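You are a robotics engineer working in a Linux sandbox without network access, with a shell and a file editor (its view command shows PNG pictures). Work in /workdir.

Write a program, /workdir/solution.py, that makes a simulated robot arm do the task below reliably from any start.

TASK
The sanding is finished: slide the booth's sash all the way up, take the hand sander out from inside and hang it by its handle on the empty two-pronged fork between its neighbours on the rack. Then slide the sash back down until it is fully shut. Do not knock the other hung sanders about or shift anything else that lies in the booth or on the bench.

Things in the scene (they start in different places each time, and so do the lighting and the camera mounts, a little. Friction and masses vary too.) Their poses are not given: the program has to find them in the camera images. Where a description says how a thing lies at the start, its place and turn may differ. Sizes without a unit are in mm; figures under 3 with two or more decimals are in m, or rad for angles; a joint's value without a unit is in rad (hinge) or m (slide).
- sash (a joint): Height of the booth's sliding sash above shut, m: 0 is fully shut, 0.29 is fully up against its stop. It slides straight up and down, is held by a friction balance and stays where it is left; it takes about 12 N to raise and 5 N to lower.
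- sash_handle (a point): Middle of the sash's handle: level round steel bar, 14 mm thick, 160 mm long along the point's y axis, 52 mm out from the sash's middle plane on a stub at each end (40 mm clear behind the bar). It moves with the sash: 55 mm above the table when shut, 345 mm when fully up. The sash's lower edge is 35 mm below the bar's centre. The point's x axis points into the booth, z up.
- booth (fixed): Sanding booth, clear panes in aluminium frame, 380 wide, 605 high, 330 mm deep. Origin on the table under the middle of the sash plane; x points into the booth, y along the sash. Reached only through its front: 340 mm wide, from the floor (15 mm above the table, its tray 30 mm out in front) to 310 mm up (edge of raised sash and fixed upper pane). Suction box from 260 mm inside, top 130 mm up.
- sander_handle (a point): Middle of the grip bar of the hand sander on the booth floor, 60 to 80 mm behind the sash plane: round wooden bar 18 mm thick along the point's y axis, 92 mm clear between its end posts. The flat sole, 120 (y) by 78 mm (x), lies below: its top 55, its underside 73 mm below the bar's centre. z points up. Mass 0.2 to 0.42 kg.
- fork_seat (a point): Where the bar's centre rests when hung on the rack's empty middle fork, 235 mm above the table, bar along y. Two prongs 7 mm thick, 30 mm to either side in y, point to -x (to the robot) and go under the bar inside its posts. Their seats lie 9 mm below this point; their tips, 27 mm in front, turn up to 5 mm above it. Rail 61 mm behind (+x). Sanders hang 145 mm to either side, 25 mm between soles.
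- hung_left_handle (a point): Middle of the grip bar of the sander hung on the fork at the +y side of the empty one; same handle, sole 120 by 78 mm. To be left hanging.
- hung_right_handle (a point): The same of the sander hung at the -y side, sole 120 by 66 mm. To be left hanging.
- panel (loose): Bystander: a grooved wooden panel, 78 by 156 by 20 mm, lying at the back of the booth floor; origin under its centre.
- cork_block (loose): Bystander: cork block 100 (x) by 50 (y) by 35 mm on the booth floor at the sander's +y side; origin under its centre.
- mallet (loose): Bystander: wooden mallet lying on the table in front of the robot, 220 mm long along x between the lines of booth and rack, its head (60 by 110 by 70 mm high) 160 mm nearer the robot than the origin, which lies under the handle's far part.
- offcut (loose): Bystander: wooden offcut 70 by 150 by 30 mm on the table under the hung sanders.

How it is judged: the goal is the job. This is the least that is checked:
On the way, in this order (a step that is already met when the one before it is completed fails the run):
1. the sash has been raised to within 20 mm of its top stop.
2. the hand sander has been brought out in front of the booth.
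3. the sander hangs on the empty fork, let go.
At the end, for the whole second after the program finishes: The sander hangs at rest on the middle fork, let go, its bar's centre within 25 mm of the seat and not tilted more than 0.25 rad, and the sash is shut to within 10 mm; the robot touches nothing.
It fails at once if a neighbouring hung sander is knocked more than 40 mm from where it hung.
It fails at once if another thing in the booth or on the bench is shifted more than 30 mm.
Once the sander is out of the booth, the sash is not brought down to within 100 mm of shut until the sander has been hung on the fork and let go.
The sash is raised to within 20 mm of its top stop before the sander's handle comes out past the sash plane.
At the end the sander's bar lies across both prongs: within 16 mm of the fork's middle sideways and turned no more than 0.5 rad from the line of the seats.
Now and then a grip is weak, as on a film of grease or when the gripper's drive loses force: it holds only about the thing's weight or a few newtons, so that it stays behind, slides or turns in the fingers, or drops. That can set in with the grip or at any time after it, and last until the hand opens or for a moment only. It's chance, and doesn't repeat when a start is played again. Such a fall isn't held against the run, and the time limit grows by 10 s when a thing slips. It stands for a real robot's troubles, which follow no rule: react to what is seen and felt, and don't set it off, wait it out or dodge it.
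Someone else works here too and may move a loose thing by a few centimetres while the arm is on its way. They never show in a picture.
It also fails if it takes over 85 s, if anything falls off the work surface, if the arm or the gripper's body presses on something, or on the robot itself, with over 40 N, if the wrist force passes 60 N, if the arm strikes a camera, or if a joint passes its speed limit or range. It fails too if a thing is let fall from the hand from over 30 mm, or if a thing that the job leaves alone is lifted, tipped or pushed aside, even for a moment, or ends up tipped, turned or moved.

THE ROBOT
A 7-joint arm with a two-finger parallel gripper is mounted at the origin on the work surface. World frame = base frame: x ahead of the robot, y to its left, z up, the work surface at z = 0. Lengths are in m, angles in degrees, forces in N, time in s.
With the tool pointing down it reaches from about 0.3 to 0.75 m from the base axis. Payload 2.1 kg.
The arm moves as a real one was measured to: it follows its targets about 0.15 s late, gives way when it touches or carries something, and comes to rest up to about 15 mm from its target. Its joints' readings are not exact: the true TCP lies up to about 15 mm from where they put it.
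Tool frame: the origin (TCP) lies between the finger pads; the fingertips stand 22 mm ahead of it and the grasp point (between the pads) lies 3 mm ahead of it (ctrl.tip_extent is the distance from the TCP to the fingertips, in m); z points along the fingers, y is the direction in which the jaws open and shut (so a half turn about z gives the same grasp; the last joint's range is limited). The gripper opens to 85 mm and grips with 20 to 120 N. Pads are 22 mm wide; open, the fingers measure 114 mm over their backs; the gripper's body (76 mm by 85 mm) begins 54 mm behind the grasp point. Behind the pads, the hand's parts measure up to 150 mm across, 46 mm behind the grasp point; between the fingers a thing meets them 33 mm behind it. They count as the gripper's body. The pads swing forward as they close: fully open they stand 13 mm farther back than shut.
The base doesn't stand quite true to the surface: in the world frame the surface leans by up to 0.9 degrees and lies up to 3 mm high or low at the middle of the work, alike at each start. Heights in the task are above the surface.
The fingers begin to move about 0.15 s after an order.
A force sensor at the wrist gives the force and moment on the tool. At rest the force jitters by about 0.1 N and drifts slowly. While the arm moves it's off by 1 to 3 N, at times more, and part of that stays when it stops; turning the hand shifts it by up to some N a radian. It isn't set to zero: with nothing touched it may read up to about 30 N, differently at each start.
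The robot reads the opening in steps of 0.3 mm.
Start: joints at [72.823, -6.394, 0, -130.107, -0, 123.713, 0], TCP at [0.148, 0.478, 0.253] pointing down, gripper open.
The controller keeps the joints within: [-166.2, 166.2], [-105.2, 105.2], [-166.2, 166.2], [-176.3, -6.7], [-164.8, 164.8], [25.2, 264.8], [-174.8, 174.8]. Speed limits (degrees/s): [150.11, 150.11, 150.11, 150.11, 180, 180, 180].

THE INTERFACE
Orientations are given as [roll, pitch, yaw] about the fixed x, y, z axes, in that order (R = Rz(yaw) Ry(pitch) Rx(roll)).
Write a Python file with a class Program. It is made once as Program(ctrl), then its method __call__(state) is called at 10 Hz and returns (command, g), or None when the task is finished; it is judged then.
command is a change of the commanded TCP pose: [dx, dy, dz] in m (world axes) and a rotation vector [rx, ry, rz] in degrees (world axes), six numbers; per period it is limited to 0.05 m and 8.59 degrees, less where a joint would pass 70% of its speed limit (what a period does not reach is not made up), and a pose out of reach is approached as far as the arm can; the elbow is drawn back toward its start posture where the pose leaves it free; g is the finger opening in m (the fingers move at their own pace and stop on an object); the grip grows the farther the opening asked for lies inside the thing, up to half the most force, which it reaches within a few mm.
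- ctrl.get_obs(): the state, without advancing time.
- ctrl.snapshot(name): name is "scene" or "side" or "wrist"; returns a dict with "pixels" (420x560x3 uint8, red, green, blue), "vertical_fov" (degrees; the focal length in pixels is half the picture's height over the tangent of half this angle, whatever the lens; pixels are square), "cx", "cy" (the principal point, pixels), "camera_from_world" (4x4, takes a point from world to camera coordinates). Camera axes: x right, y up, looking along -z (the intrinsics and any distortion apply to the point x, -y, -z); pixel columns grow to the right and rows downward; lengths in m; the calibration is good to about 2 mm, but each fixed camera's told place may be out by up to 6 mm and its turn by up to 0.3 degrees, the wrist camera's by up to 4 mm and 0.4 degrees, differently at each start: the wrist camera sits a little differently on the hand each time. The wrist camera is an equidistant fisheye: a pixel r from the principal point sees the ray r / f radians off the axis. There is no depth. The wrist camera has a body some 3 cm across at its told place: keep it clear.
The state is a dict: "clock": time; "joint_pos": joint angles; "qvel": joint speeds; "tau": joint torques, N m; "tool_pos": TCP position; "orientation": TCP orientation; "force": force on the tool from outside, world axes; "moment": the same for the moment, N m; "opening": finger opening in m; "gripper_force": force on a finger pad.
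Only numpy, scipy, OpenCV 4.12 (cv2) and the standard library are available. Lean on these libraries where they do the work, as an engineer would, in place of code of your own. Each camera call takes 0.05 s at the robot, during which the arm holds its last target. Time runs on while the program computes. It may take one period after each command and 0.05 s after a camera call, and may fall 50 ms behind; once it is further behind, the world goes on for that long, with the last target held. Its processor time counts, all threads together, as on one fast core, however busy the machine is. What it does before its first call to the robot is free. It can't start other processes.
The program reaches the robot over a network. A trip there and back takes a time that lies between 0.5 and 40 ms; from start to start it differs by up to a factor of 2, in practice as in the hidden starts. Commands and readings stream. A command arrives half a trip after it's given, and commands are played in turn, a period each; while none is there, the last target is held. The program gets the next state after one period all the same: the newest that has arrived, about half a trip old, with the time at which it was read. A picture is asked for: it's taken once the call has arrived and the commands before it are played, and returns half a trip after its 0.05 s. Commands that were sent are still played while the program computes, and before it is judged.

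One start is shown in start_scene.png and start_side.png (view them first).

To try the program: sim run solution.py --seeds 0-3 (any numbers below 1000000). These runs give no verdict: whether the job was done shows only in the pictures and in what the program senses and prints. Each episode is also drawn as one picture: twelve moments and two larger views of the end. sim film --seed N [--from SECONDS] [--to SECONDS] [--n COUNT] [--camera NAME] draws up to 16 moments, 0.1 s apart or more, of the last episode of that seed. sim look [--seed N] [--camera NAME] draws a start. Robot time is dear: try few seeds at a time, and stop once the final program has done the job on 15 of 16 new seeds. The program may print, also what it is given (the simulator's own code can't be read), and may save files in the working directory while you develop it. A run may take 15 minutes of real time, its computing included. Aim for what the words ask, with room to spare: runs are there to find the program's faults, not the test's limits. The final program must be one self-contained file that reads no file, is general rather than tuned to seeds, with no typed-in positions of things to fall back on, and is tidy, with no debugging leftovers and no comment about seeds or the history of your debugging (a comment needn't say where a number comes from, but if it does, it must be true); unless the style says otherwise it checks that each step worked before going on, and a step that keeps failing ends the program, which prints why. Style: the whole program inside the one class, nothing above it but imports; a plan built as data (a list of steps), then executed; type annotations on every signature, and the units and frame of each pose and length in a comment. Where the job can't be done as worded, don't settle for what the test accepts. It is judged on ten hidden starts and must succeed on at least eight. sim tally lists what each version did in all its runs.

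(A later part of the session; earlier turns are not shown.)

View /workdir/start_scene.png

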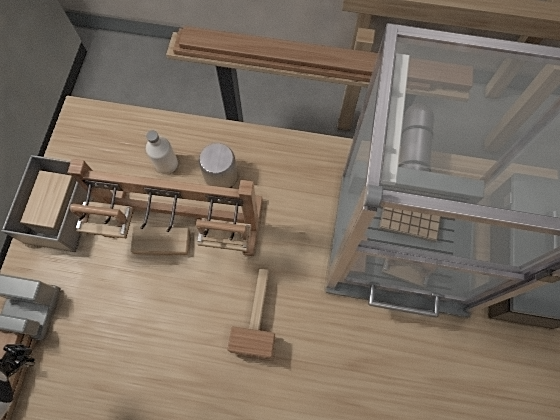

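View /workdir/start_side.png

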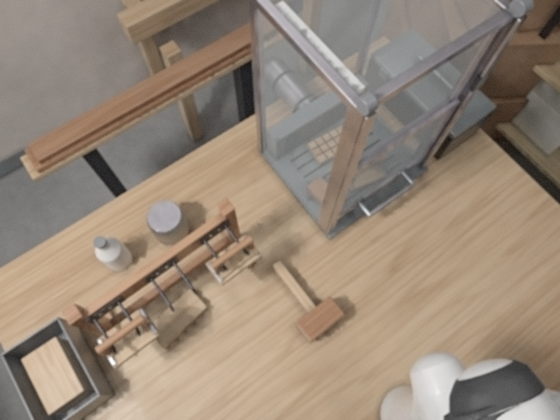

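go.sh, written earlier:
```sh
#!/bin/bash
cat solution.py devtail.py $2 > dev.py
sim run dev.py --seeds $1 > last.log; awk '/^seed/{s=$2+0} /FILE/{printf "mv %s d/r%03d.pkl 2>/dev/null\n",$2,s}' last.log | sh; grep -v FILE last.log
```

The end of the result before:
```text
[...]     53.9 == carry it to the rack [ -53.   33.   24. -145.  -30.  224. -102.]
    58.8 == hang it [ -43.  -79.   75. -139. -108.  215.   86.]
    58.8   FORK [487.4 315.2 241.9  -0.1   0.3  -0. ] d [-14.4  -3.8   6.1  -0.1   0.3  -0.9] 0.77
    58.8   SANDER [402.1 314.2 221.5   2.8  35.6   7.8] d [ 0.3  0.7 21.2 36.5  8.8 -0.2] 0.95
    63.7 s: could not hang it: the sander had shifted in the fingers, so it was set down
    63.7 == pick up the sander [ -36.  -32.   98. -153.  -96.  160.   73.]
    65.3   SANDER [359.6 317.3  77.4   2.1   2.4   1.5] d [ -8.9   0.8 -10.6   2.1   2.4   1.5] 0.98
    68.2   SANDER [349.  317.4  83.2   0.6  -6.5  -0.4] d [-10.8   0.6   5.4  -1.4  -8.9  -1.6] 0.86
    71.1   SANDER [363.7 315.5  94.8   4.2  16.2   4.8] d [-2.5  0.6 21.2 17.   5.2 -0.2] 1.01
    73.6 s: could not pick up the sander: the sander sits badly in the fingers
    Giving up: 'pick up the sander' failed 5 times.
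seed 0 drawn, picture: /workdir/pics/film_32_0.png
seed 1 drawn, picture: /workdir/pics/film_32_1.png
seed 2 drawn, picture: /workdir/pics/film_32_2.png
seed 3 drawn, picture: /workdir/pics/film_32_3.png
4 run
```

```bash
cd /workdir && cat -n solution.py
```

```bash
cd /workdir && cat go.sh devtail.py dr.py lg.py refit.py ik4.py kin.py; ls; sim tally
```

```text
     1	import itertools
     2	from collections import Counter, deque
     3	from collections.abc import Callable, Generator, Sequence
     4	from functools import partial
     5	from types import SimpleNamespace
     6	from typing import Any, NamedTuple
     7	
     8	import cv2
     9	import numpy as np
    10	from scipy.optimize import least_squares
    11	from scipy.spatial.transform import Rotation, Slerp
    12	
    13	
    14	class Program:
    15	    """Raises the sash, hangs the sander on the empty fork and shuts the sash.
    16	
    17	    Things are found by fitting edge models to pictures: roughly with the fixed
    18	    cameras, then with the wrist camera, whose errors the hand shares.
    19	
    20	    Unless a comment says otherwise, a pose is a 4x4 matrix in the world frame,
    21	    lengths are in m, angles in degrees and forces in N. The frames of booth,
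    22	    handle, sander and fork are the task's: x away from the robot, y along the
    23	    bar, z up. "Pitch" is how far the fingers point below the horizontal.
    24	    """
    25	
    26	    Action = Generator[tuple[np.ndarray, float], None, Any]
    27	
    28	    class Setback(Exception):
    29	        """A step did not work."""
    30	
    31	    class Step(NamedTuple):
    32	        name: str
    33	        action: Callable
    34	        resume: str  # the step to go on from when this one fails
    35	        tries: int
    36	
    37	    class Shape(NamedTuple):
    38	        """What a thing looks like, as lines in mm in its own frame, each mirrored in y."""
    39	        edges: tuple  # (x0, y0, z0, x1, y1, z1, radius, weight); a line with a radius is a round rod
    40	        tints: tuple = ()  # (x0, y0, z0, x1, y1, z1, score for being red, score for being bright)
    41	        halves: tuple = (1, -1)  # the signs of y to use
    42	
    43	    BOOTH = Shape((
    44	        (-30, 0, 15, -30, 190, 15, 0, 2), (-30, 190, 15, -12, 190, 15, 0, 2),  # tray
    45	        (30, 189, 15, 250, 189, 15, 0, 1),
    46	        (-12, 190, 40, -12, 190, 590, 0, 0.5), (-12, 170, 40, -12, 170, 590, 0, 0.5),  # post
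    47	        (6, 0, 605, 6, 160, 605, 0, 1), (5, 0, 585, 5, 160, 585, 0, 1),  # roof frame
    48	        (25, 0, 605, 25, 160, 605, 0, 1),
    49	        (40, 170, 605, 260, 170, 605, 0, 1), (40, 190, 605, 260, 190, 605, 0, 1),
    50	    ), (
    51	        (-22, 100, 15, -22, 180, 15, -0.1, 0), (-42, 100, 0, -42, 180, 0, 0.1, 0),  # tray, bench
    52	        (15, 0, 605, 15, 160, 605, -0.05, 0.1), (40, 180, 605, 260, 180, 605, 0, 0.1),  # roof frame
    53	    ))
    54	    HANDLE = Shape((
    55	        (0, 0, 0, 0, 78, 0, 7, 1), (8, 80, 0, 38, 80, 0, 7, 3),  # bar and stub
    56	        (47, 0, -7, 47, 62, -7, 0, 1), (57, 0, -7, 57, 62, -7, 0, 0.7),  # the sash's lower rail
    57	        (47, 100, -7, 47, 150, -7, 0, 0.7), (47, 0, -35, 47, 150, -35, 0, 0.5),
    58	        (43, 66, 12, 43, 94, 12, 0, 1), (43, 66, 12, 43, 66, -12, 0, 1.5),  # the stub's plate
    59	        (43, 94, 12, 43, 94, -12, 0, 1),
    60	    ), (  # polished metal is grey and bright on top and mirrors the bench in front
    61	        (-3, 0, 6, -3, 76, 6, -0.1, 0.15), (-7, 0, -2, -7, 76, -2, 0.1, -0.1),  # bar
    62	        (12, 80, 6, 36, 80, 6, -0.2, 0.1), (43, 69, -4, 43, 69, -10, 0.05, -0.05),  # stub, plate
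    63	        (43, 91, -4, 43, 91, -10, 0.05, -0.05),
    64	        (47, 0, -14, 47, 60, -14, 0.2, -0.05), (52, 0, -7, 52, 60, -7, -0.1, 0.1),  # rail
    65	    ))
    66	    FORK = Shape((
    67	        (-27, 30, 5, -12, 30, -12.5, 3.5, 1), (-12, 30, -12.5, 12, 30, -12.5, 3.5, 2),  # prong
    68	        (12, 30, -12.5, 40, 30, -7, 3.5, 2),
    69	        (61, 0, 19, 61, 42, 19, 0, 1), (58, 0, -16, 58, 42, -16, 0, 1),  # plate
    70	        (60, 42.5, -16, 60, 42.5, 19, 0, 1.5),
    71	        (60, 102.5, -16, 60, 102.5, 19, 0, 1), (61, 103, 19, 61, 187, 19, 0, 0.5),  # next fork
    72	        (12, 115, -12.5, 40, 115, -7, 3.5, 1),
    73	    ), (
    74	        (-25, 30, 3, -12, 30, -12, -0.05, -0.1), (-12, 30, -12, 30, 30, -9, -0.1, -0.1),  # prong
    75	        (58, 0, 15, 58, 38, 15, -0.1, -0.1), (58, 0, -12, 58, 38, -12, -0.1, -0.1),  # plate
    76	        (61, 0, 26, 61, 42, 26, 0.15, 0.1), (61, 50, -14, 61, 50, 16, 0.2, 0.1),  # rail round it
    77	    ))
    78	    RACK = Shape(FORK.edges + (
    79	        (12, 175, -12.5, 40, 175, -7, 3.5, 1), (0, 90, 0, 0, 200, 0, 9, 1),  # far prong, hung bar
    80	        (61, 42, -28, 61, 103, -28, 0, 1), (80, 0, 38, 80, 200, 38, 0, 1),  # rail
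    81	    ), FORK.tints + ((0, 95, 0, 0, 195, 0, 0.2, 0),))
    82	    SANDER = Shape((
    83	        (0, 0, 0, 0, 55, 0, 8.8, 1.5), (-7, 55.5, 5, 7, 55.5, 5, 0, 2),  # bar
    84	        (-6, 45.5, -10, -6, 45.5, -48, 0, 1), (-7, 55.5, -5, -7, 55.5, -48, 0, 1),  # post
    85	        (-17, 37, -52, -17, 48, -52, 0, 1), (-17, 37, -52, 0, 37, -52, 0, 1),  # the post's foot
    86	        (-39, 0, -72, -39, 59, -72, 0, 1), (37, 0, -55, 37, 59, -55, 0, 1),  # sole
    87	        (-37, 59.3, -55, 37, 59.3, -55, 0, 1), (-39, 59.3, -55, -39, 59.3, -72, 0, 1),
    88	        (-33, 49.5, -51, -17, 49.5, -51, 0, 1.5), (-33, 57, -51, -17, 57, -51, 0, 1.5),  # paper clamp
    89	        (-34, 49.5, -51, -34, 57, -51, 0, 2),
    90	    ), (
    91	        (0, 0, 0, 0, 54, 0, 0.15, 0), (-5, 51, -10, -5, 51, -44, 0.2, 0),  # bar, post
    92	        (-31, 53, -51, -19, 53, -51, -0.2, 0), (-27, 0, -55, -27, 42, -55, 0.1, 0.1),  # clamp, sole
    93	        (-15, 42, -52, -8, 42, -52, 0.1, -0.05),  # the post's foot
    94	    ))
    95	    PADS = Shape((  # fully open, in the tool frame
    96	        (-10, 42.7, 6, 10, 42.7, 6, 0, 1), (11, 42.7, 5, 11, 42.7, -22, 0, 1),
    97	        (-10.5, 44.4, 5, -10.5, 44.4, -26, 0, 1), (-10.5, 43, 5.5, -10.5, 49, 5.5, 0, 2),
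    98	        (-10.5, 49.5, 5, -10.5, 49.5, -10, 0, 0.5),
    99	    ))
   100	
   101	    PERIOD = 0.1  # s
   102	    UNSEEN = np.array([0.9, 0.6, 0.3, 0.1])  # share of the last commands not yet in the readings
   103	    OPEN, WIDE, AJAR, SHUT = 0.085, 0.06, 0.048, 0.0  # finger openings, m
   104	    EMPTY = 0.006  # an opening under this means that there is no bar between the fingers, m
   105	    HANDLE_X, HANDLE_SHUT, HANDLE_UP = -0.052, 0.055, 0.345  # sash handle, m, booth frame
   106	    FLOOR, SEAT = 0.015, 0.235  # booth floor and fork seat, m above the bench
   107	    BAR = 0.073  # the sander's bar, m above its sole's underside
   108	    OVER_TIPS = 0.028  # the bar's height over the seat as it passes the prongs' tips, m
   109	
   110	    def __init__(self, ctrl: Any) -> None:
   111	        self.ctrl = ctrl
   112	        self.plan = [
   113	            self.Step("survey", self._survey, "survey", 2),
   114	            self.Step("go to the booth", self._go_to_booth, "go to the booth", 2),
   115	            self.Step("raise the sash", partial(self._slide_sash, self.HANDLE_UP), "raise the sash", 4),
   116	            self.Step("pick up the sander", self._pick, "pick up the sander", 5),
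   117	            self.Step("carry it to the rack", self._carry, "pick up the sander", 3),
   118	            self.Step("hang it", self._hang, "pick up the sander", 4),
   119	            self.Step("return to the booth", self._return_to_booth, "return to the booth", 2),
   120	            self.Step("shut the sash", partial(self._slide_sash, self.HANDLE_SHUT), "shut the sash", 4),
   121	        ]
   122	        self.run = self._execute()
   123	        self.state: dict = {}
   124	        self.hand = np.eye(4)  # TCP pose as read
   125	        self.aim = np.eye(4)  # TCP pose as wanted
   126	        self.sent = deque([np.zeros(6)] * len(self.UNSEEN), maxlen=len(self.UNSEEN))
   127	        self.grip = self.OPEN
   128	        self.zero = np.zeros(3)  # force reading with nothing touched, world axes
   129	        self.told_mount = self.mount = np.eye(4)  # wrist camera in the tool frame: told, measured
   130	        self.side = 1.0  # sign of the booth's y; the wrist camera is kept on that side of the hand
   131	        self.booth = self.handle = self.fork = self.sander = np.eye(4)
   132	        self.held: np.ndarray | None = None  # the sander in the tool frame while it is gripped
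   133	
   134	    def __call__(self, state: dict) -> tuple[np.ndarray, float] | None:
   135	        self.state = state
   136	        self.hand = self._pose(*state["tool_pos"], *state["orientation"])
   137	        return next(self.run, None)
   138	
   139	    def _execute(self) -> Action:
   140	        """Runs the plan; a step that keeps failing ends the program."""
   141	        names = [step.name for step in self.plan]
   142	        failures: Counter = Counter()
   143	        index = 0
   144	        while index < len(self.plan):
   145	            step = self.plan[index]
   146	            try:
   147	                yield from step.action()
   148	                index += 1
   149	            except self.Setback as why:
   150	                failures[step.name] += 1
   151	                print(f"{self.state['clock']:.1f} s: could not {step.name}: {why}")
   152	                if failures[step.name] >= step.tries:
   153	                    print(f"Giving up: '{step.name}' failed {step.tries} times.")
   154	                    return
   155	                index = names.index(step.resume)
   156	        print("Done: the sander hangs on the fork and the sash is shut.")
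   157	
   158	    # ---------------------------------------------------------- steps: the sash
   159	
   160	    def _survey(self) -> Action:
   161	        """Finds booth and rack with the fixed cameras, and the wrist camera's true mount from the fingers."""
   162	        self.aim = self.hand
   163	        self._tare()
   164	        yield from self._send(np.zeros(6))
   165	        shot = self.ctrl.snapshot("wrist")
   166	        self.told_mount = np.linalg.inv(shot["camera_from_world"] @ self.hand)
   167	        pads = self._find("fingers", self.PADS, [self._view(shot, fisheye=True)], self.hand,
   168	                          (6, 6, 6, 0.05, 0.05, 0.05), (1.5, 1.5, 2, 9, 9, 9), least=0.35, spacing=2)
   169	        self.mount = np.linalg.inv(pads) @ self.hand @ self.told_mount
   170	
   171	        views = [self._view(self.ctrl.snapshot(name), fisheye=False) for name in ("scene", "side")]
   172	        ahead = self._pose(0.55, 0, 0)  # middle of the searched part of the bench
   173	        self.booth = self._level(self._find("booth", self.BOOTH, views, ahead, (160, 420, 3, 0.5, 0.5, 16),
   174	                                            (8, 12, 9, 9, 9, 4), least=0.3, spacing=20))
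   175	        self.fork = self._level(self._find("rack", self.RACK, views, ahead @ self._pose(0, 0, self.SEAT),
   176	                                           (160, 420, 3, 0.5, 0.5, 20), (8, 8, 9, 9, 9, 4), spacing=10))
   177	        self.side = float(np.sign(self.booth[1, 3]))
   178	        self.sander = self.booth @ self._pose(0.08, 0, self.FLOOR + self.BAR)
   179	
   180	    def _go_to_booth(self) -> Action:
   181	        """Goes to the booth and finds the handle, at whatever height the sash has been left."""
   182	        path = [self._tool(self.booth, 52, -0.125, -0.03, 0.215)]
   183	        if self.aim[1, 3] > 0.4:  # tipping the hand forward ahead of the base leaves the elbow clear of the sash
   184	            front = min(self.booth[0, 3] - 0.12, self.fork[0, 3] - 0.09, 0.42)
   185	            path.insert(0, self._tool(self._pose(front, 0.1, 0.33, 0, 0, 10), 65))
   186	        yield from self._move(*path, speed=0.3, turn=65)
   187	        self.handle = self.booth @ self._pose(self.HANDLE_X, 0, 0.105)
   188	        yield from self._see_handle(28, 72)
   189	        yield from self._move(self._facing_handle())
   190	        yield from self._see_handle(12, 15)
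   191	
   192	    def _slide_sash(self, height: float) -> Action:
   193	        """Takes the handle, slides it to its stop at `height` (booth frame) and lets go."""
   194	        self.grip = self.AJAR
   195	        pitch = self._sash_pitch(self.handle[2, 3])
   196	        try:
   197	            self._tare()
   198	            yield from self._move(self._tool(self.handle, pitch, back=0.035), self._tool(self.handle, pitch),
   199	                                  speed=0.1, settle=0.003)
   200	            yield from self._close(0.014)
   201	            yield from self._push_to_stop(1 if height == self.HANDLE_UP else -1, self.booth[2, 3] + height)
   202	        except self.Setback:
   203	            yield from self._leave_handle()
   204	            raise
   205	        stop = self.handle[2, 3]
   206	        yield from self._leave_handle()
   207	        if abs(self.handle[2, 3] - stop) > 0.012:
   208	            raise self.Setback("the handle is not where the hand stopped")
   209	
   210	    def _push_to_stop(self, way: int, end: float) -> Action:
   211	        """Moves the gripped handle up (way 1) or down (-1) until its stop, near world z `end`, is felt."""
   212	        stop_force = 21 if way > 0 else 13
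   213	        given = np.zeros(2)  # how far the hand has given way sideways, world x and y
   214	        heights = deque([np.inf] * 3, maxlen=3)  # the TCP's last world z
   215	        speed = 0.0  # m/s
   216	        pitch = self._sash_pitch(self.hand[2, 3])
   217	        for _ in range(90):
   218	            if self.state["opening"] < self.EMPTY:
   219	                raise self.Setback("the handle slipped out of the fingers")
   220	            force = self._force()
   221	            heights.append(self.hand[2, 3])
   222	            self.handle[2, 3] = self.hand[2, 3]
   223	            left = way * (end - self.hand[2, 3])
   224	            if left < 0.03 and -way * force[2] > stop_force and abs(heights[-1] - heights[0]) < 0.002:
   225	                return
   226	            if left < -0.035 or np.linalg.norm(force) > 38:
   227	                raise self.Setback("the sash's stop was not felt where it should be")
   228	            speed = min(speed + 0.03, float(np.clip(3 * (left - way * self._unseen()[2]), 0.04, 0.14)))
   229	            give = np.clip(given + 1.5e-4 * (force[:2] - np.clip(force[:2], -5, 5)), -0.012, 0.012) - given
   230	            given += give
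   231	            turn = self._sash_pitch(self.hand[2, 3]) - pitch
   232	            pitch += turn
   233	            yield from self._send(np.r_[give, way * speed * self.PERIOD, turn * self.handle[:3, 1]])
   234	        raise self.Setback("the sash did not arrive")
   235	
   236	    def _leave_handle(self) -> Action:
   237	        """Lets go of the handle, backs off and sees where it is."""
   238	        yield from self._relax()
   239	        yield from self._open()
   240	        yield from self._move(self.aim @ self._pose(0, 0, -0.04), self._facing_handle(), speed=0.15)
   241	        yield from self._see_handle(18, 45)
   242	
   243	    def _return_to_booth(self) -> Action:
< truncated lines 244-545 >
...)
   546	                raise self.Setback("the sander slipped out of the fingers")
   547	            if until and until():
   548	                yield from self._halt()
   549	                return True
   550	            if np.linalg.norm(self._force()) > limit:
   551	                yield from self._halt()
   552	                yield from self._relax()
   553	                raise self.Setback("the hand ran into something")
   554	            error = self._gap(self.aim, self.hand) - self._unseen()
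   555	            behind = np.linalg.norm(error[:3]) > 0.02 or np.linalg.norm(error[3:]) > 6
   556	            waited += behind or now == times[-1]
   557	            if now == times[-1]:
   558	                miss = self._gap(self.aim, self.hand)
   559	                if np.linalg.norm(miss[:3]) < settle and np.linalg.norm(miss[3:]) < 500 * settle:
   560	                    return False
   561	                if waited > 15 and np.linalg.norm(miss[:3]) < settle + 0.004:
   562	                    return False
   563	            if waited > 40:
   564	                self.aim = self.hand
   565	                raise self.Setback("the arm does not get there")
   566	            pace = min(pace + 0.3, 0.3 if behind else 1.0, np.sqrt(5 * (times[-1] - now)))
   567	            now = min(times[-1], now + pace * self.PERIOD)
   568	            goal = self._pose(*(np.interp(now, times, knots[:, axis, 3]) for axis in range(3)))
   569	            goal[:3, :3] = turns(now).as_matrix()
   570	            command = self._gap(goal, self.aim) + 0.4 * error
   571	            self.aim = goal
   572	            yield from self._send(command)
   573	
   574	    def _halt(self) -> Action:
   575	        """Takes back what the arm has not done yet, so that it stays where it is."""
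   576	        self.aim = self.hand
   577	        yield from self._send(-self._unseen())
   578	
   579	    def _relax(self) -> Action:
   580	        """Gives way until the force on the hand is small."""
   581	        for _ in range(15):
   582	            force = self._force()
   583	            if np.linalg.norm(force) < 6:
   584	                break
   585	            yield from self._send(np.r_[force * (1.5e-4, 1.5e-4, 4e-4), 0, 0, 0])
   586	        self.aim = self.hand
   587	
   588	    def _close(self, width: float) -> Action:
   589	        """Grips a bar `width` thick."""
   590	        self.grip = self.SHUT
   591	        for tick in range(15):
   592	            before = self.state["opening"]
   593	            yield from self._send(np.zeros(6))
   594	            if tick > 3 and abs(before - self.state["opening"]) < 0.0005:
   595	                break
   596	        if not self.EMPTY < self.state["opening"] < width + 0.006:
   597	            raise self.Setback(f"the fingers shut to {1000 * self.state['opening']:.0f} mm, not on the bar")
   598	
   599	    def _open(self) -> Action:
   600	        self.grip = self.AJAR
   601	        for _ in range(12):
   602	            yield from self._send(np.zeros(6))
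   603	            if self.state["opening"] > self.AJAR - 0.01:
   604	                break
   605	        self.aim = self.hand
   606	
   607	    # ----------------------------------------------------------------- vision
   608	
   609	    def _look(self) -> Action:
   610	        """Returns the wrist camera's view once the arm has come to rest."""
   611	        for _ in range(6):
   612	            if np.abs(self.state["qvel"]).max() < 6:
   613	                break
   614	            yield from self._send(np.zeros(6))
   615	        shot = self.ctrl.snapshot("wrist")
   616	        tool = np.linalg.inv(self.told_mount @ shot["camera_from_world"])
   617	        view = self._view({**shot, "camera_from_world": np.linalg.inv(tool @ self.mount)}, True, hide_hand=True)
   618	        view.tool = tool
   619	        self.sent.extend([np.zeros(6)] * len(self.UNSEEN))
   620	        return view
   621	
   622	    @staticmethod
   623	    def _view(shot: dict, fisheye: bool, hide_hand: bool = False) -> SimpleNamespace:
   624	        """A picture's camera and its maps, from blurred to sharp.
   625	
   626	        A map's four channels are the edge strength as a vector at twice the
   627	        edge normal's angle, the redness against pale wood and the brightness.
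   628	        """
   629	        pixels = cv2.GaussianBlur(shot["pixels"].astype(np.float32), (0, 0), 0.9)
   630	        shades = cv2.transform(np.log(pixels + 25), np.float32([[0.33, 0.33, 0.33], [1.5, 0, -1.5], [2, -2, 0]]))
   631	        gx, gy = cv2.Sobel(shades, -1, 1, 0, scale=1 / 8), cv2.Sobel(shades, -1, 0, 1, scale=1 / 8)
   632	        xx, yy, xy = (cv2.transform(p, np.ones((1, 3), np.float32)) for p in (gx * gx, gy * gy, gx * gy))
   633	        raw = cv2.merge([xx - yy, 2 * xy])
   634	        blur = 3.0 if fisheye else 1.7  # pixels
   635	        edges = raw / (xx + yy + 0.05 ** 2)[..., None]
   636	        edges -= 0.7 * cv2.blur(edges, (round(10 * blur) | 1,) * 2)
   637	        red = np.log((pixels[..., 0] + 5) / (pixels[..., 1] + 5)) / 0.17 - 1
   638	        bright = 2.5 * (shades[..., 0] - cv2.blur(shades[..., 0], (round(25 * blur) | 1,) * 2))
   639	        sharp = np.dstack([edges, np.clip(red, -1, 1), np.clip(bright, -1, 1)])
   640	        if hide_hand:  # the hand is black and fills only the rows from 255 down
   641	            hand = (pixels[..., 0] < 60).astype(np.uint8)
   642	            hand[:255] = 0
   643	            hand = cv2.dilate(hand, np.ones((11, 11))) > 0
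   644	            raw[hand], sharp[hand] = 0, 0
   645	        return SimpleNamespace(
   646	            from_world=np.diag([1.0, -1, -1, 1]) @ shot["camera_from_world"], fisheye=fisheye,
   647	            focal=float(len(pixels) / 2 / np.tan(np.radians(shot["vertical_fov"]) / 2)),
   648	            centre=(float(shot["cx"]), float(shot["cy"])), raw=raw,
   649	            maps=[cv2.GaussianBlur(sharp, (0, 0), blur), cv2.GaussianBlur(sharp, (0, 0), blur / 2), sharp])
   650	
   651	    @staticmethod
   652	    def _sample(shape: Shape, spacing: float, base: np.ndarray) -> np.ndarray:
   653	        """Points about `spacing` mm apart on a shape moved by `base`.
   654	
   655	        A row holds place (m), direction, signed rod radius (m) and the weights of edge, red and bright.
   656	        """
   657	        lines = [(*line, 0, 0) for line in shape.edges] + [(*line[:6], 0, 0, *line[6:]) for line in shape.tints]
   658	        points = []
   659	        for *ends, radius, edge, red, bright in lines:
   660	            a, b = np.reshape(ends, (2, 3)) / 1000
   661	            length = np.linalg.norm(b - a)
   662	            count = max(2, round(1000 * length / spacing))
   663	            for k, mirror, flank in itertools.product(range(count), shape.halves, (1, -1) if radius else (0,)):
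   664	                axes = base[:3, :3] * (1, mirror, 1)
   665	                points.append([*axes @ (a + (b - a) * (k + 0.5) / count), *axes @ (b - a) / length,
   666	                               flank * radius / 1000, edge * length / count, red / count, bright / count])
   667	        model = np.array(points, np.float32)
   668	        model[:, 7] /= model[:, 7].sum()
   669	        model[:, 8:] /= len(shape.halves)
   670	        return model
   671	
   672	    @staticmethod
   673	    def _shifted(guess: np.ndarray, offsets: np.ndarray) -> np.ndarray:
   674	        """Poses at offsets (x, y, z in mm, roll, pitch, yaw) in the frame of `guess`."""
   675	        offsets = np.reshape(offsets, (-1, 6))
   676	        poses = np.tile(np.eye(4), (len(offsets), 1, 1))
   677	        poses[:, :3, :3] = Rotation.from_euler("xyz", offsets[:, 3:], degrees=True).as_matrix()
   678	        poses[:, :3, 3] = offsets[:, :3] / 1000
   679	        return guess @ poses
   680	
   681	    @staticmethod
   682	    def _outline(model: np.ndarray, view: SimpleNamespace, poses: np.ndarray) -> tuple[np.ndarray, ...]:
   683	        """Pixel column, row and edge normal of each model point (columns) at each pose (rows)."""
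   684	        def project(x: np.ndarray, y: np.ndarray, z: np.ndarray) -> tuple[np.ndarray, np.ndarray]:
   685	            r = np.sqrt(x * x + y * y) + 1e-9
   686	            scale = view.focal * (np.arctan2(r, z) / r if view.fisheye else 1 / z)
   687	            return x * scale + view.centre[0], y * scale + view.centre[1]
   688	
   689	        seen = (view.from_world @ poses).astype(model.dtype)
   690	        x, y, z = (seen[:, i, :3] @ model[:, :3].T + seen[:, i, 3:] for i in range(3))
   691	        a, b, c = (seen[:, i, :3] @ model[:, 3:6].T for i in range(3))
   692	        sx, sy, sz = b * z - c * y, c * x - a * z, a * y - b * x  # from a rod's axis toward its outline
   693	        out = model[:, 6] / np.sqrt(sx * sx + sy * sy + sz * sz + 1e-12)
   694	        x, y, z = x + out * sx, y + out * sy, z + out * sz
   695	        u, v = project(x, y, z)
   696	        u_on, v_on = project(x + 1e-3 * a, y + 1e-3 * b, z + 1e-3 * c)
   697	        nu, nv = v_on - v, u - u_on
   698	        length = np.sqrt(nu * nu + nv * nv) + 1e-9
   699	        return u, v, nu / length, nv / length
   700	
   701	    @staticmethod
   702	    def _read(image: np.ndarray, u: np.ndarray, v: np.ndarray, nu: np.ndarray, nv: np.ndarray) -> np.ndarray:
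   703	        """A map's values at the pixels u, v; channel 1 becomes the strength of an edge with normal nu, nv."""
   704	        values = cv2.remap(image, u.astype(np.float32), v.astype(np.float32), cv2.INTER_LINEAR)
   705	        values[..., 1] = np.maximum(values[..., 0] * (nu * nu - nv * nv) + values[..., 1] * 2 * nu * nv, 0)
   706	        return values
   707	
   708	    def _score(self, model: np.ndarray, views: list, poses: np.ndarray, level: int) -> np.ndarray:
   709	        """How well the views show the model at each pose: about 0 for not at all, 1 for perfectly."""
   710	        weights = np.c_[np.zeros(len(model), np.float32), model[:, 7:]].ravel()
   711	        return np.concatenate([
   712	            np.mean([self._read(view.maps[level], *self._outline(model, view, batch)).reshape(len(batch), -1) @ weights
   713	                     for view in views], axis=0)
   714	            for batch in np.array_split(poses, len(poses) // 400 + 1)])
   715	
   716	    def _refine(self, model: np.ndarray, views: list, guess: np.ndarray, offset: np.ndarray,
   717	                reach: np.ndarray) -> np.ndarray:
   718	        """Draws the model onto the nearest edges by robust least squares; returns the new offset."""
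   719	        model = model[model[:, 7] > 0].astype(float)
   720	
   721	        def marks(view: SimpleNamespace, radius: int) -> tuple[np.ndarray, ...]:
   722	            u, v, nu, nv = self._outline(model, view, self._shifted(guess, offset))
   723	            across = np.arange(-radius, radius + 0.1, 0.5)[:, None]
   724	            slope = np.sqrt(self._read(view.raw, u + across * nu, v + across * nv, nu, nv)[..., 1])
   725	            peaks = np.zeros_like(slope)
   726	            peaks[1:-1] = slope[1:-1] * (slope[1:-1] >= np.maximum(slope[2:], slope[:-2]))
   727	            peaks /= peaks + 0.03
   728	            best = (peaks * np.exp(-0.7 * (across / radius) ** 2)).argmax(axis=0)
   729	            weight = peaks[best, np.arange(len(best))] * np.sqrt(model[:, 7] * len(model))
   730	            return u + across[best, 0] * nu, v + across[best, 0] * nv, nu, nv, weight
   731	
   732	        def misfit(offsets: np.ndarray) -> np.ndarray:
   733	            parts = [3 * np.atleast_2d(offsets) / reach]
   734	            for view, (mark_u, mark_v, nu, nv, weight) in zip(views, targets):
   735	                u, v, _, _ = self._outline(model, view, self._shifted(guess, offsets))
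   736	                error = ((u - mark_u) * nu + (v - mark_v) * nv) * weight
   737	                parts.append(error / (1 + (error / 0.8) ** 2) ** 0.25)
   738	            return np.hstack(parts)
   739	
   740	        def slopes(at: np.ndarray) -> np.ndarray:
   741	            values = misfit(at + np.vstack([np.zeros(6), 0.01 * np.eye(6)]))
   742	            return (values[1:] - values[0]).T / 0.01
   743	
   744	        for radius in (5, 3) if views[0].fisheye else (2, 2):
   745	            targets = [marks(view, radius) for view in views]
   746	            offset = least_squares(lambda at: misfit(at)[0], offset, slopes, x_scale=np.minimum(reach, 3),
   747	                                   max_nfev=6).x
   748	        return offset
   749	
   750	    def _fit(self, shape: Shape, views: list, guess: np.ndarray, reach: Sequence, step: Sequence,
   751	             spacing: float = 4, base: np.ndarray = np.eye(4)) -> tuple[np.ndarray, float]:
   752	        """Best pose `guess @ offset @ base` of an edge model, and its score.
   753	
   754	        Offsets (mm and degrees, in the frame of `guess`) are tried out to `reach` on a grid of
   755	        `step`; the best few are then narrowed down and refined.
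   756	        """
   757	        reach, step = np.array(reach, float), np.array(step, float)
   758	        sparse, dense = self._sample(shape, 3 * spacing, base), self._sample(shape, spacing, base)
   759	        axes = [np.arange(-(r // s), r // s + 1) * s for r, s in zip(reach, step)]
   760	        grid = np.stack(np.meshgrid(*axes), axis=-1).reshape(-1, 6)
   761	        scores = self._score(sparse, views, self._shifted(guess, grid), 0)
   762	        best = np.zeros((12, 6))
   763	        for row in best:
   764	            row[:] = grid[scores.argmax()]
   765	            scores[(np.abs(grid - row) <= 1.5 * step).all(axis=1)] = -1
   766	        noise = np.random.default_rng(0)
   767	        for spread, level in ((0.7, 1), (0.35, 1), (0.2, 2)):
   768	            trials = best[:, None] + spread * np.minimum(step, reach) * noise.normal(size=(len(best), 100, 6))
   769	            trials[:, 0] = best
   770	            scores = self._score(sparse, views, self._shifted(guess, trials), level).reshape(len(best), -1)
   771	            best = trials[np.arange(len(best)), scores.argmax(axis=1)]
   772	        offsets = [self._refine(dense, views, guess, row, reach) for row in best[np.argsort(-scores.max(axis=1))[:3]]]
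   773	        poses = self._shifted(guess, np.array(offsets))
   774	        scores = self._score(dense, views, poses, 2)
   775	        return poses[scores.argmax()] @ base, float(scores.max())
   776	
   777	    def _find(self, name: str, shape: Shape, views: list, guess: np.ndarray, reach: Sequence, step: Sequence,
   778	              least: float = 0.45, **options: Any) -> np.ndarray:
   779	        """As _fit, but a score under `least` is a setback."""
   780	        pose, score = self._fit(shape, views, guess, reach, step, **options)
   781	        if score < least:
   782	            raise self.Setback(f"cannot see the {name}")
   783	        return pose
```

```text
#!/bin/bash
cat solution.py devtail.py $2 > dev.py
sim run dev.py --seeds $1 > last.log; awk '/^seed/{s=$2+0} /FILE/{printf "mv %s d/r%03d.pkl 2>/dev/null\n",$2,s}' last.log | sh; grep -v FILE last.log

import pickle, time, os
np.set_printoptions(precision=1, suppress=True, linewidth=200)
Base = Program
def show(T): return np.r_[T[:3,3]*1e3, Rotation.from_matrix(T[:3,:3]).as_euler('xyz',degrees=True)].round(1)
class Program(Base):
    def __init__(s, c):
        super().__init__(c); s.log=[]; s.fits=[]; s.tag=f'{time.time():.4f}'; s.cur=''
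        def wrap(st):
            def a():
                s.cur=st.name; print(f"{s.state['clock']:.1f} == {st.name}", s.state['joint_pos'].round()); yield from st.action()
            return st._replace(action=a)
        s.plan=[wrap(x) for x in s.plan]
    def __call__(s, st):
        HOOK(s, st)
        r=super().__call__(st)
        s.log.append((st,s.aim.copy(),r,s.cur,s.zero))
        if len(s.log)==1: print('FILE',f'd/run_{s.tag}.pkl')
        s.out('log',s.log[-1])
        return r
    def out(s,k,x):
        with open(f'd/run_{s.tag}.pkl','ab') as f: pickle.dump((k,x),f)
    def _view(s, shot, fisheye, hide_hand=False):
        v=Base._view(shot,fisheye,hide_hand); v.shot=(shot,fisheye,hide_hand); return v
    def _fit(s, lines, views, guess, reach, step, spacing=4, base=np.eye(4)):
        p,sc=super()._fit(lines,views,guess,reach,step,spacing,base)
        nm=[k for k in dir(Base) if isinstance(getattr(Base,k),Base.Shape) and getattr(Base,k).edges is lines.edges][0]
        print(f"{s.state['clock']:.1f}   {nm}", show(p), 'd', show(np.linalg.inv(guess)@p@np.linalg.inv(base)), round(sc,2))
        s.out('fit',(nm,[v.shot for v in views],guess.copy(),reach,step,spacing,base,p,sc,s.state['clock'])); return p,sc
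def HOOK(s, st): pass
import sys,pickle,cv2,numpy as np
from solution import Program as P
def load(s):
    f=open(f'd/r{int(s):03d}.pkl' if str(s).isdigit() else s,'rb');L=[]
    try:
        while 1:L.append(pickle.load(f))
    except EOFError: pass
    if len(L)==1: return L[0]
    return [x for k,x in L if k=='log'],[x for k,x in L if k=='fit']
def draw(nm,shot,p,k=1):
    v=P._view(*shot);im=cv2.resize(shot[0]['pixels'][:,:,::-1],None,fx=k,fy=k,interpolation=cv2.INTER_CUBIC)
    u,w,_,_=P._outline(P._sample(P.Shape(getattr(P,nm).edges),3 if v.fisheye else 8,np.eye(4)),v,p[None])
    for a,b in zip(u[0],w[0]):
        if 0<=a<559 and 0<=b<419: im[int((b+.5)*k),int((a+.5)*k)]=(0,255,0)
    return im
def sheet(ims,f,n=4):
    ims=ims+[ims[0]*0]*(-len(ims)%n);cv2.imwrite(f,np.vstack([np.hstack(ims[i:i+n]) for i in range(0,len(ims),n)]))
if __name__=='__main__':
  for s in sys.argv[1:]:
    log,fits=load(s);ims=[]
    for nm,shots,g,*_,p,sc,t in fits[3:]:
        im=draw(nm,shots[-1],p);cv2.putText(im,f'{t:.1f} {nm} {sc:.2f}',(5,15),0,.5,(0,255,255));ims.append(im[:380,60:520])
    sheet(ims,f'f{s}.png')
import sys,pickle,numpy as np
from dr import load
from solution import Program as P
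np.set_printoptions(precision=1,suppress=True,linewidth=220)
log,_=load(sys.argv[1])
k=int(sys.argv[4]) if len(sys.argv)>4 else 1
for st,aim,r,cur,zero in log[::k]:
    if float(sys.argv[2])<=st['clock']<=float(sys.argv[3]) and r:
        h=P._pose(*st['tool_pos'],*st['orientation']);g=P._gap(aim,h)
        print(f"{st['clock']:.1f}",(st['tool_pos']*1e3).round(),'e',np.r_[g[:3]*1e3,g[3:]].round(),'c',(r[0][:3]*1e3),'F',st['force']-zero,f"o {st['opening']*1e3:.1f} {st['gripper_force']:.0f}",st['joint_pos'].round())
import sys,time
from dr import *
from scipy.spatial.transform import Rotation
np.set_printoptions(precision=1,suppress=True,linewidth=200)
def show(T): return np.r_[T[:3,3]*1e3, Rotation.from_matrix(T[:3,:3]).as_euler('xyz',degrees=True)].round(1)
if __name__=='__main__':
  p=P(None);ims=[]
  for s in sys.argv[2:]:
    for nm,shots,g,reach,step,sp,base,p0,sc,t in load(s)[1]:
        if sys.argv[1]!='all' and nm not in sys.argv[1].split(','): continue
        t0=time.time();q,c=p._fit(getattr(P,nm)._replace(halves=(1,-1) if np.allclose(base,np.eye(4)) else (-np.sign(base[0,1]),)),[P._view(*x) for x in shots],g,reach,step,sp,base)
        print(s,round(t,1),nm,show(q),'d',show(np.linalg.inv(g)@q@np.linalg.inv(base)),round(c,2),'was',show(p0)[:3],round(time.time()-t0,2))
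        im=draw(nm,shots[-1],q);cv2.putText(im,f'{s} {t:.1f} {nm} {c:.2f}',(65,15),0,.5,(0,255,255));ims.append(im[:380,60:520])
  sheet(ims,'big.png')
import sys
src=open('ik3.py').read().split('def clear')[0];exec(src)
def spheres(q):
    T,F=fk(q);w=F[4][:3,3];z=T[:3,2];R5=F[4][:3,:3];R7=F[6][:3,:3]
    return [(T[:3,3]-z*a,.046) for a in (.1,.15,.2,.25,.3)]+[(w+R5@[0,.08,0],.05),(w+R5@[0,-.01,0],.05),(w+R5@[0,.08,-.08],.04),(w+R5@[0,.06,-.16],.045),(F[6][:3,3]+R7@[.042,.042,.082],.03)]
def clear(tr,b):
    m=9
    for q in tr:
        for c,r in spheres(q):
            l=Ro.from_euler('z',-b[2],degrees=True).apply(c-[b[0],b[1],0])
            m=min(m,np.hypot(np.hypot(l[0]+.052,l[2]-.345),max(abs(l[1])-.08,0))-.007-r,np.hypot(max(-.015-l[0],0),max(.31-l[2],0))-r)
    return m
def low(tr): return min(c[2]-r for q in tr[::2] for c,r in spheres(q)[3:9])
def spin(R,a): return R@Ro.from_euler('z',a,degrees=True).as_matrix()
def run(mode,ps,pt,pg,a1=0):
 for i,(b,r) in enumerate(P):
  if i in (5,13,15) or i>22: continue
  sg=np.sign(b[1])
  if (mode[2]=='+')!=(sg>0): continue
  side={'p':1,'m':-1,'b':sg,'r':-sg}[mode[0]]
  t1=[];t2=[];t3=[];t4=[];t5=[]
  q=q0
  if mode[1]=='c': q=go(q,np.array([.42,min(b[1],0)*0,.3]),toolR(0,70,side),t1,30,0)
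  if mode[1]=='C': q=go(q,np.array([.42,.1,.3]),toolR(10,65,side),t1,20,0)
  if mode[1]=='s':
      q=go(q,np.array([.33,.42,.2]),toolR(a1,35,-1),t1,20,0)
      q=go(q,at(b,-.14,.03,.17),spin(toolR(a1/2,ps,-1),90),t1,12,0)
  for dx,z,pi,n,h in [(-.12,.17,ps,25,12),(-.052,.055,ps,15,15),(-.052,.345,pt,35,10),(-.11,.37,pt,8,0),(-.09,.2,pg,15,10)]:
      q=go(q,at(b,dx,0,z),toolR(b[2],pi,side),t1,n,h)
  q=go(q,at(b,.08,0,.088),toolR(b[2],pg,side),t2,25,15);q7=q[6]
  q=go(q,at(b,.08,0,.108),toolR(b[2],pg,side),t2,5,3)
  q=go(q,at(b,-.09,0,.12),toolR(b[2],pg,side),t2,15,0)
  e=at(r,-.11,0,.24);xc=min(b[0]-.09,r[0]-.10)
  q=go(q,np.array([xc,0,.24]),toolR(0,pg+25,side),t3,20,0)
  q=go(q,e,toolR(r[2],pg,side),t3,20,15)
  q=go(q,at(r,0,0,.235),toolR(r[2],pg,side),t4,25,25)
  q=go(q,at(r,-.08,0,.31),toolR(r[2],pg,side),t4,10,8)
  q=go(q,np.array([xc,0,.38]),toolR(0,65,side),t5,15,0)
  for dx,z,pi,n,h in [(-.13,.41,pt,15,12),(-.052,.345,pt,15,15),(-.052,.055,ps,35,10)]:
      q=go(q,at(b,dx,0,z),toolR(b[2],pi,side),t5,n,h)
  print(f'{i:2d} {b[1]:5.2f} {clear(t2,b)*1e3:4.0f} {q7:4.0f} {low(t1)*1e3:3.0f} {low(t2)*1e3:3.0f} {low(t5)*1e3:3.0f}',' | '.join(rng(t) for t in (t1,t2,t3,t4,t5)))
for a in sys.argv[1:]:
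    m,*x=a.split(',');print(a);run(m,*map(float,x))
import numpy as np
from scipy.spatial.transform import Rotation as Ro
DH=[(0,.333,0),(0,0,-90),(0,.316,90),(.0825,0,90),(-.0825,.384,-90),(0,0,90),(.088,0,90)]
def frames(q):
    T=np.eye(4);o=[]
    for (a,d,al),t in zip(DH,np.radians(q)):
        al=np.radians(al);c,s,ca,sa=np.cos(t),np.sin(t),np.cos(al),np.sin(al)
        T=T@np.array([[c,-s,0,a],[s*ca,c*ca,-sa,-d*sa],[s*sa,c*sa,ca,d*ca],[0,0,0,1]]);o.append(T)
    return o
if __name__=='__main__':
    from u import *
    st=starts()[0]['st'];F=frames(st['joint_pos'])[-1]
    T=np.eye(4);T[:3,:3]=Ro.from_euler('xyz',st['orientation'],degrees=True).as_matrix();T[:3,3]=st['tool_pos']
    np.set_printoptions(precision=4,suppress=True)
    print(np.linalg.inv(F)@T); print(np.linalg.inv(T)@np.linalg.inv(starts()[0]['wrist']['camera_from_world']))
a1
a2
a3
a4
big.png
big0.png
big1.png
big2.png
cal.py
coarse.py
d
dev.py
devtail.py
dr.py
ex.log
ex.py
f0.png
fitc.py
fixed.pkl
go.sh
ik.py
ik2.py
ik3.py
ik4.py
kin.py
last.log
lg.py
m_scene.png
m_side.png
m_wrist.png
p0.log
p0.py
pics
poses.pkl
rect.py
refit.py
solution.py
start_scene.png
start_side.png
t.py
t1.py
t2.py
t3.py
u.py
v.py
vis.py
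version 1, p0.py: 8 runs, on seeds 0-7; peak wrist force 0 N, highest fall 0 mm, largest shift of a thing to be left alone 0 mm
version 2, p0.py: 16 runs, on seeds 8-23; peak wrist force 0 N, highest fall 0 mm, largest shift of a thing to be left alone 0 mm
version 3, ex.py: 2 runs, on seeds 0-1; peak wrist force 2 N, highest fall 0 mm, largest shift of a thing to be left alone 0 mm
version 4, dev.py: 2 runs, on seeds 0-1; peak wrist force 53 N, highest fall 0 mm, largest shift of a thing to be left alone 48 mm
version 5, dev.py: 4 runs, on seeds 0-3; peak wrist force 27 N, highest fall 0 mm, largest shift of a thing to be left alone 0 mm
The program as it stands hasn't run.
```

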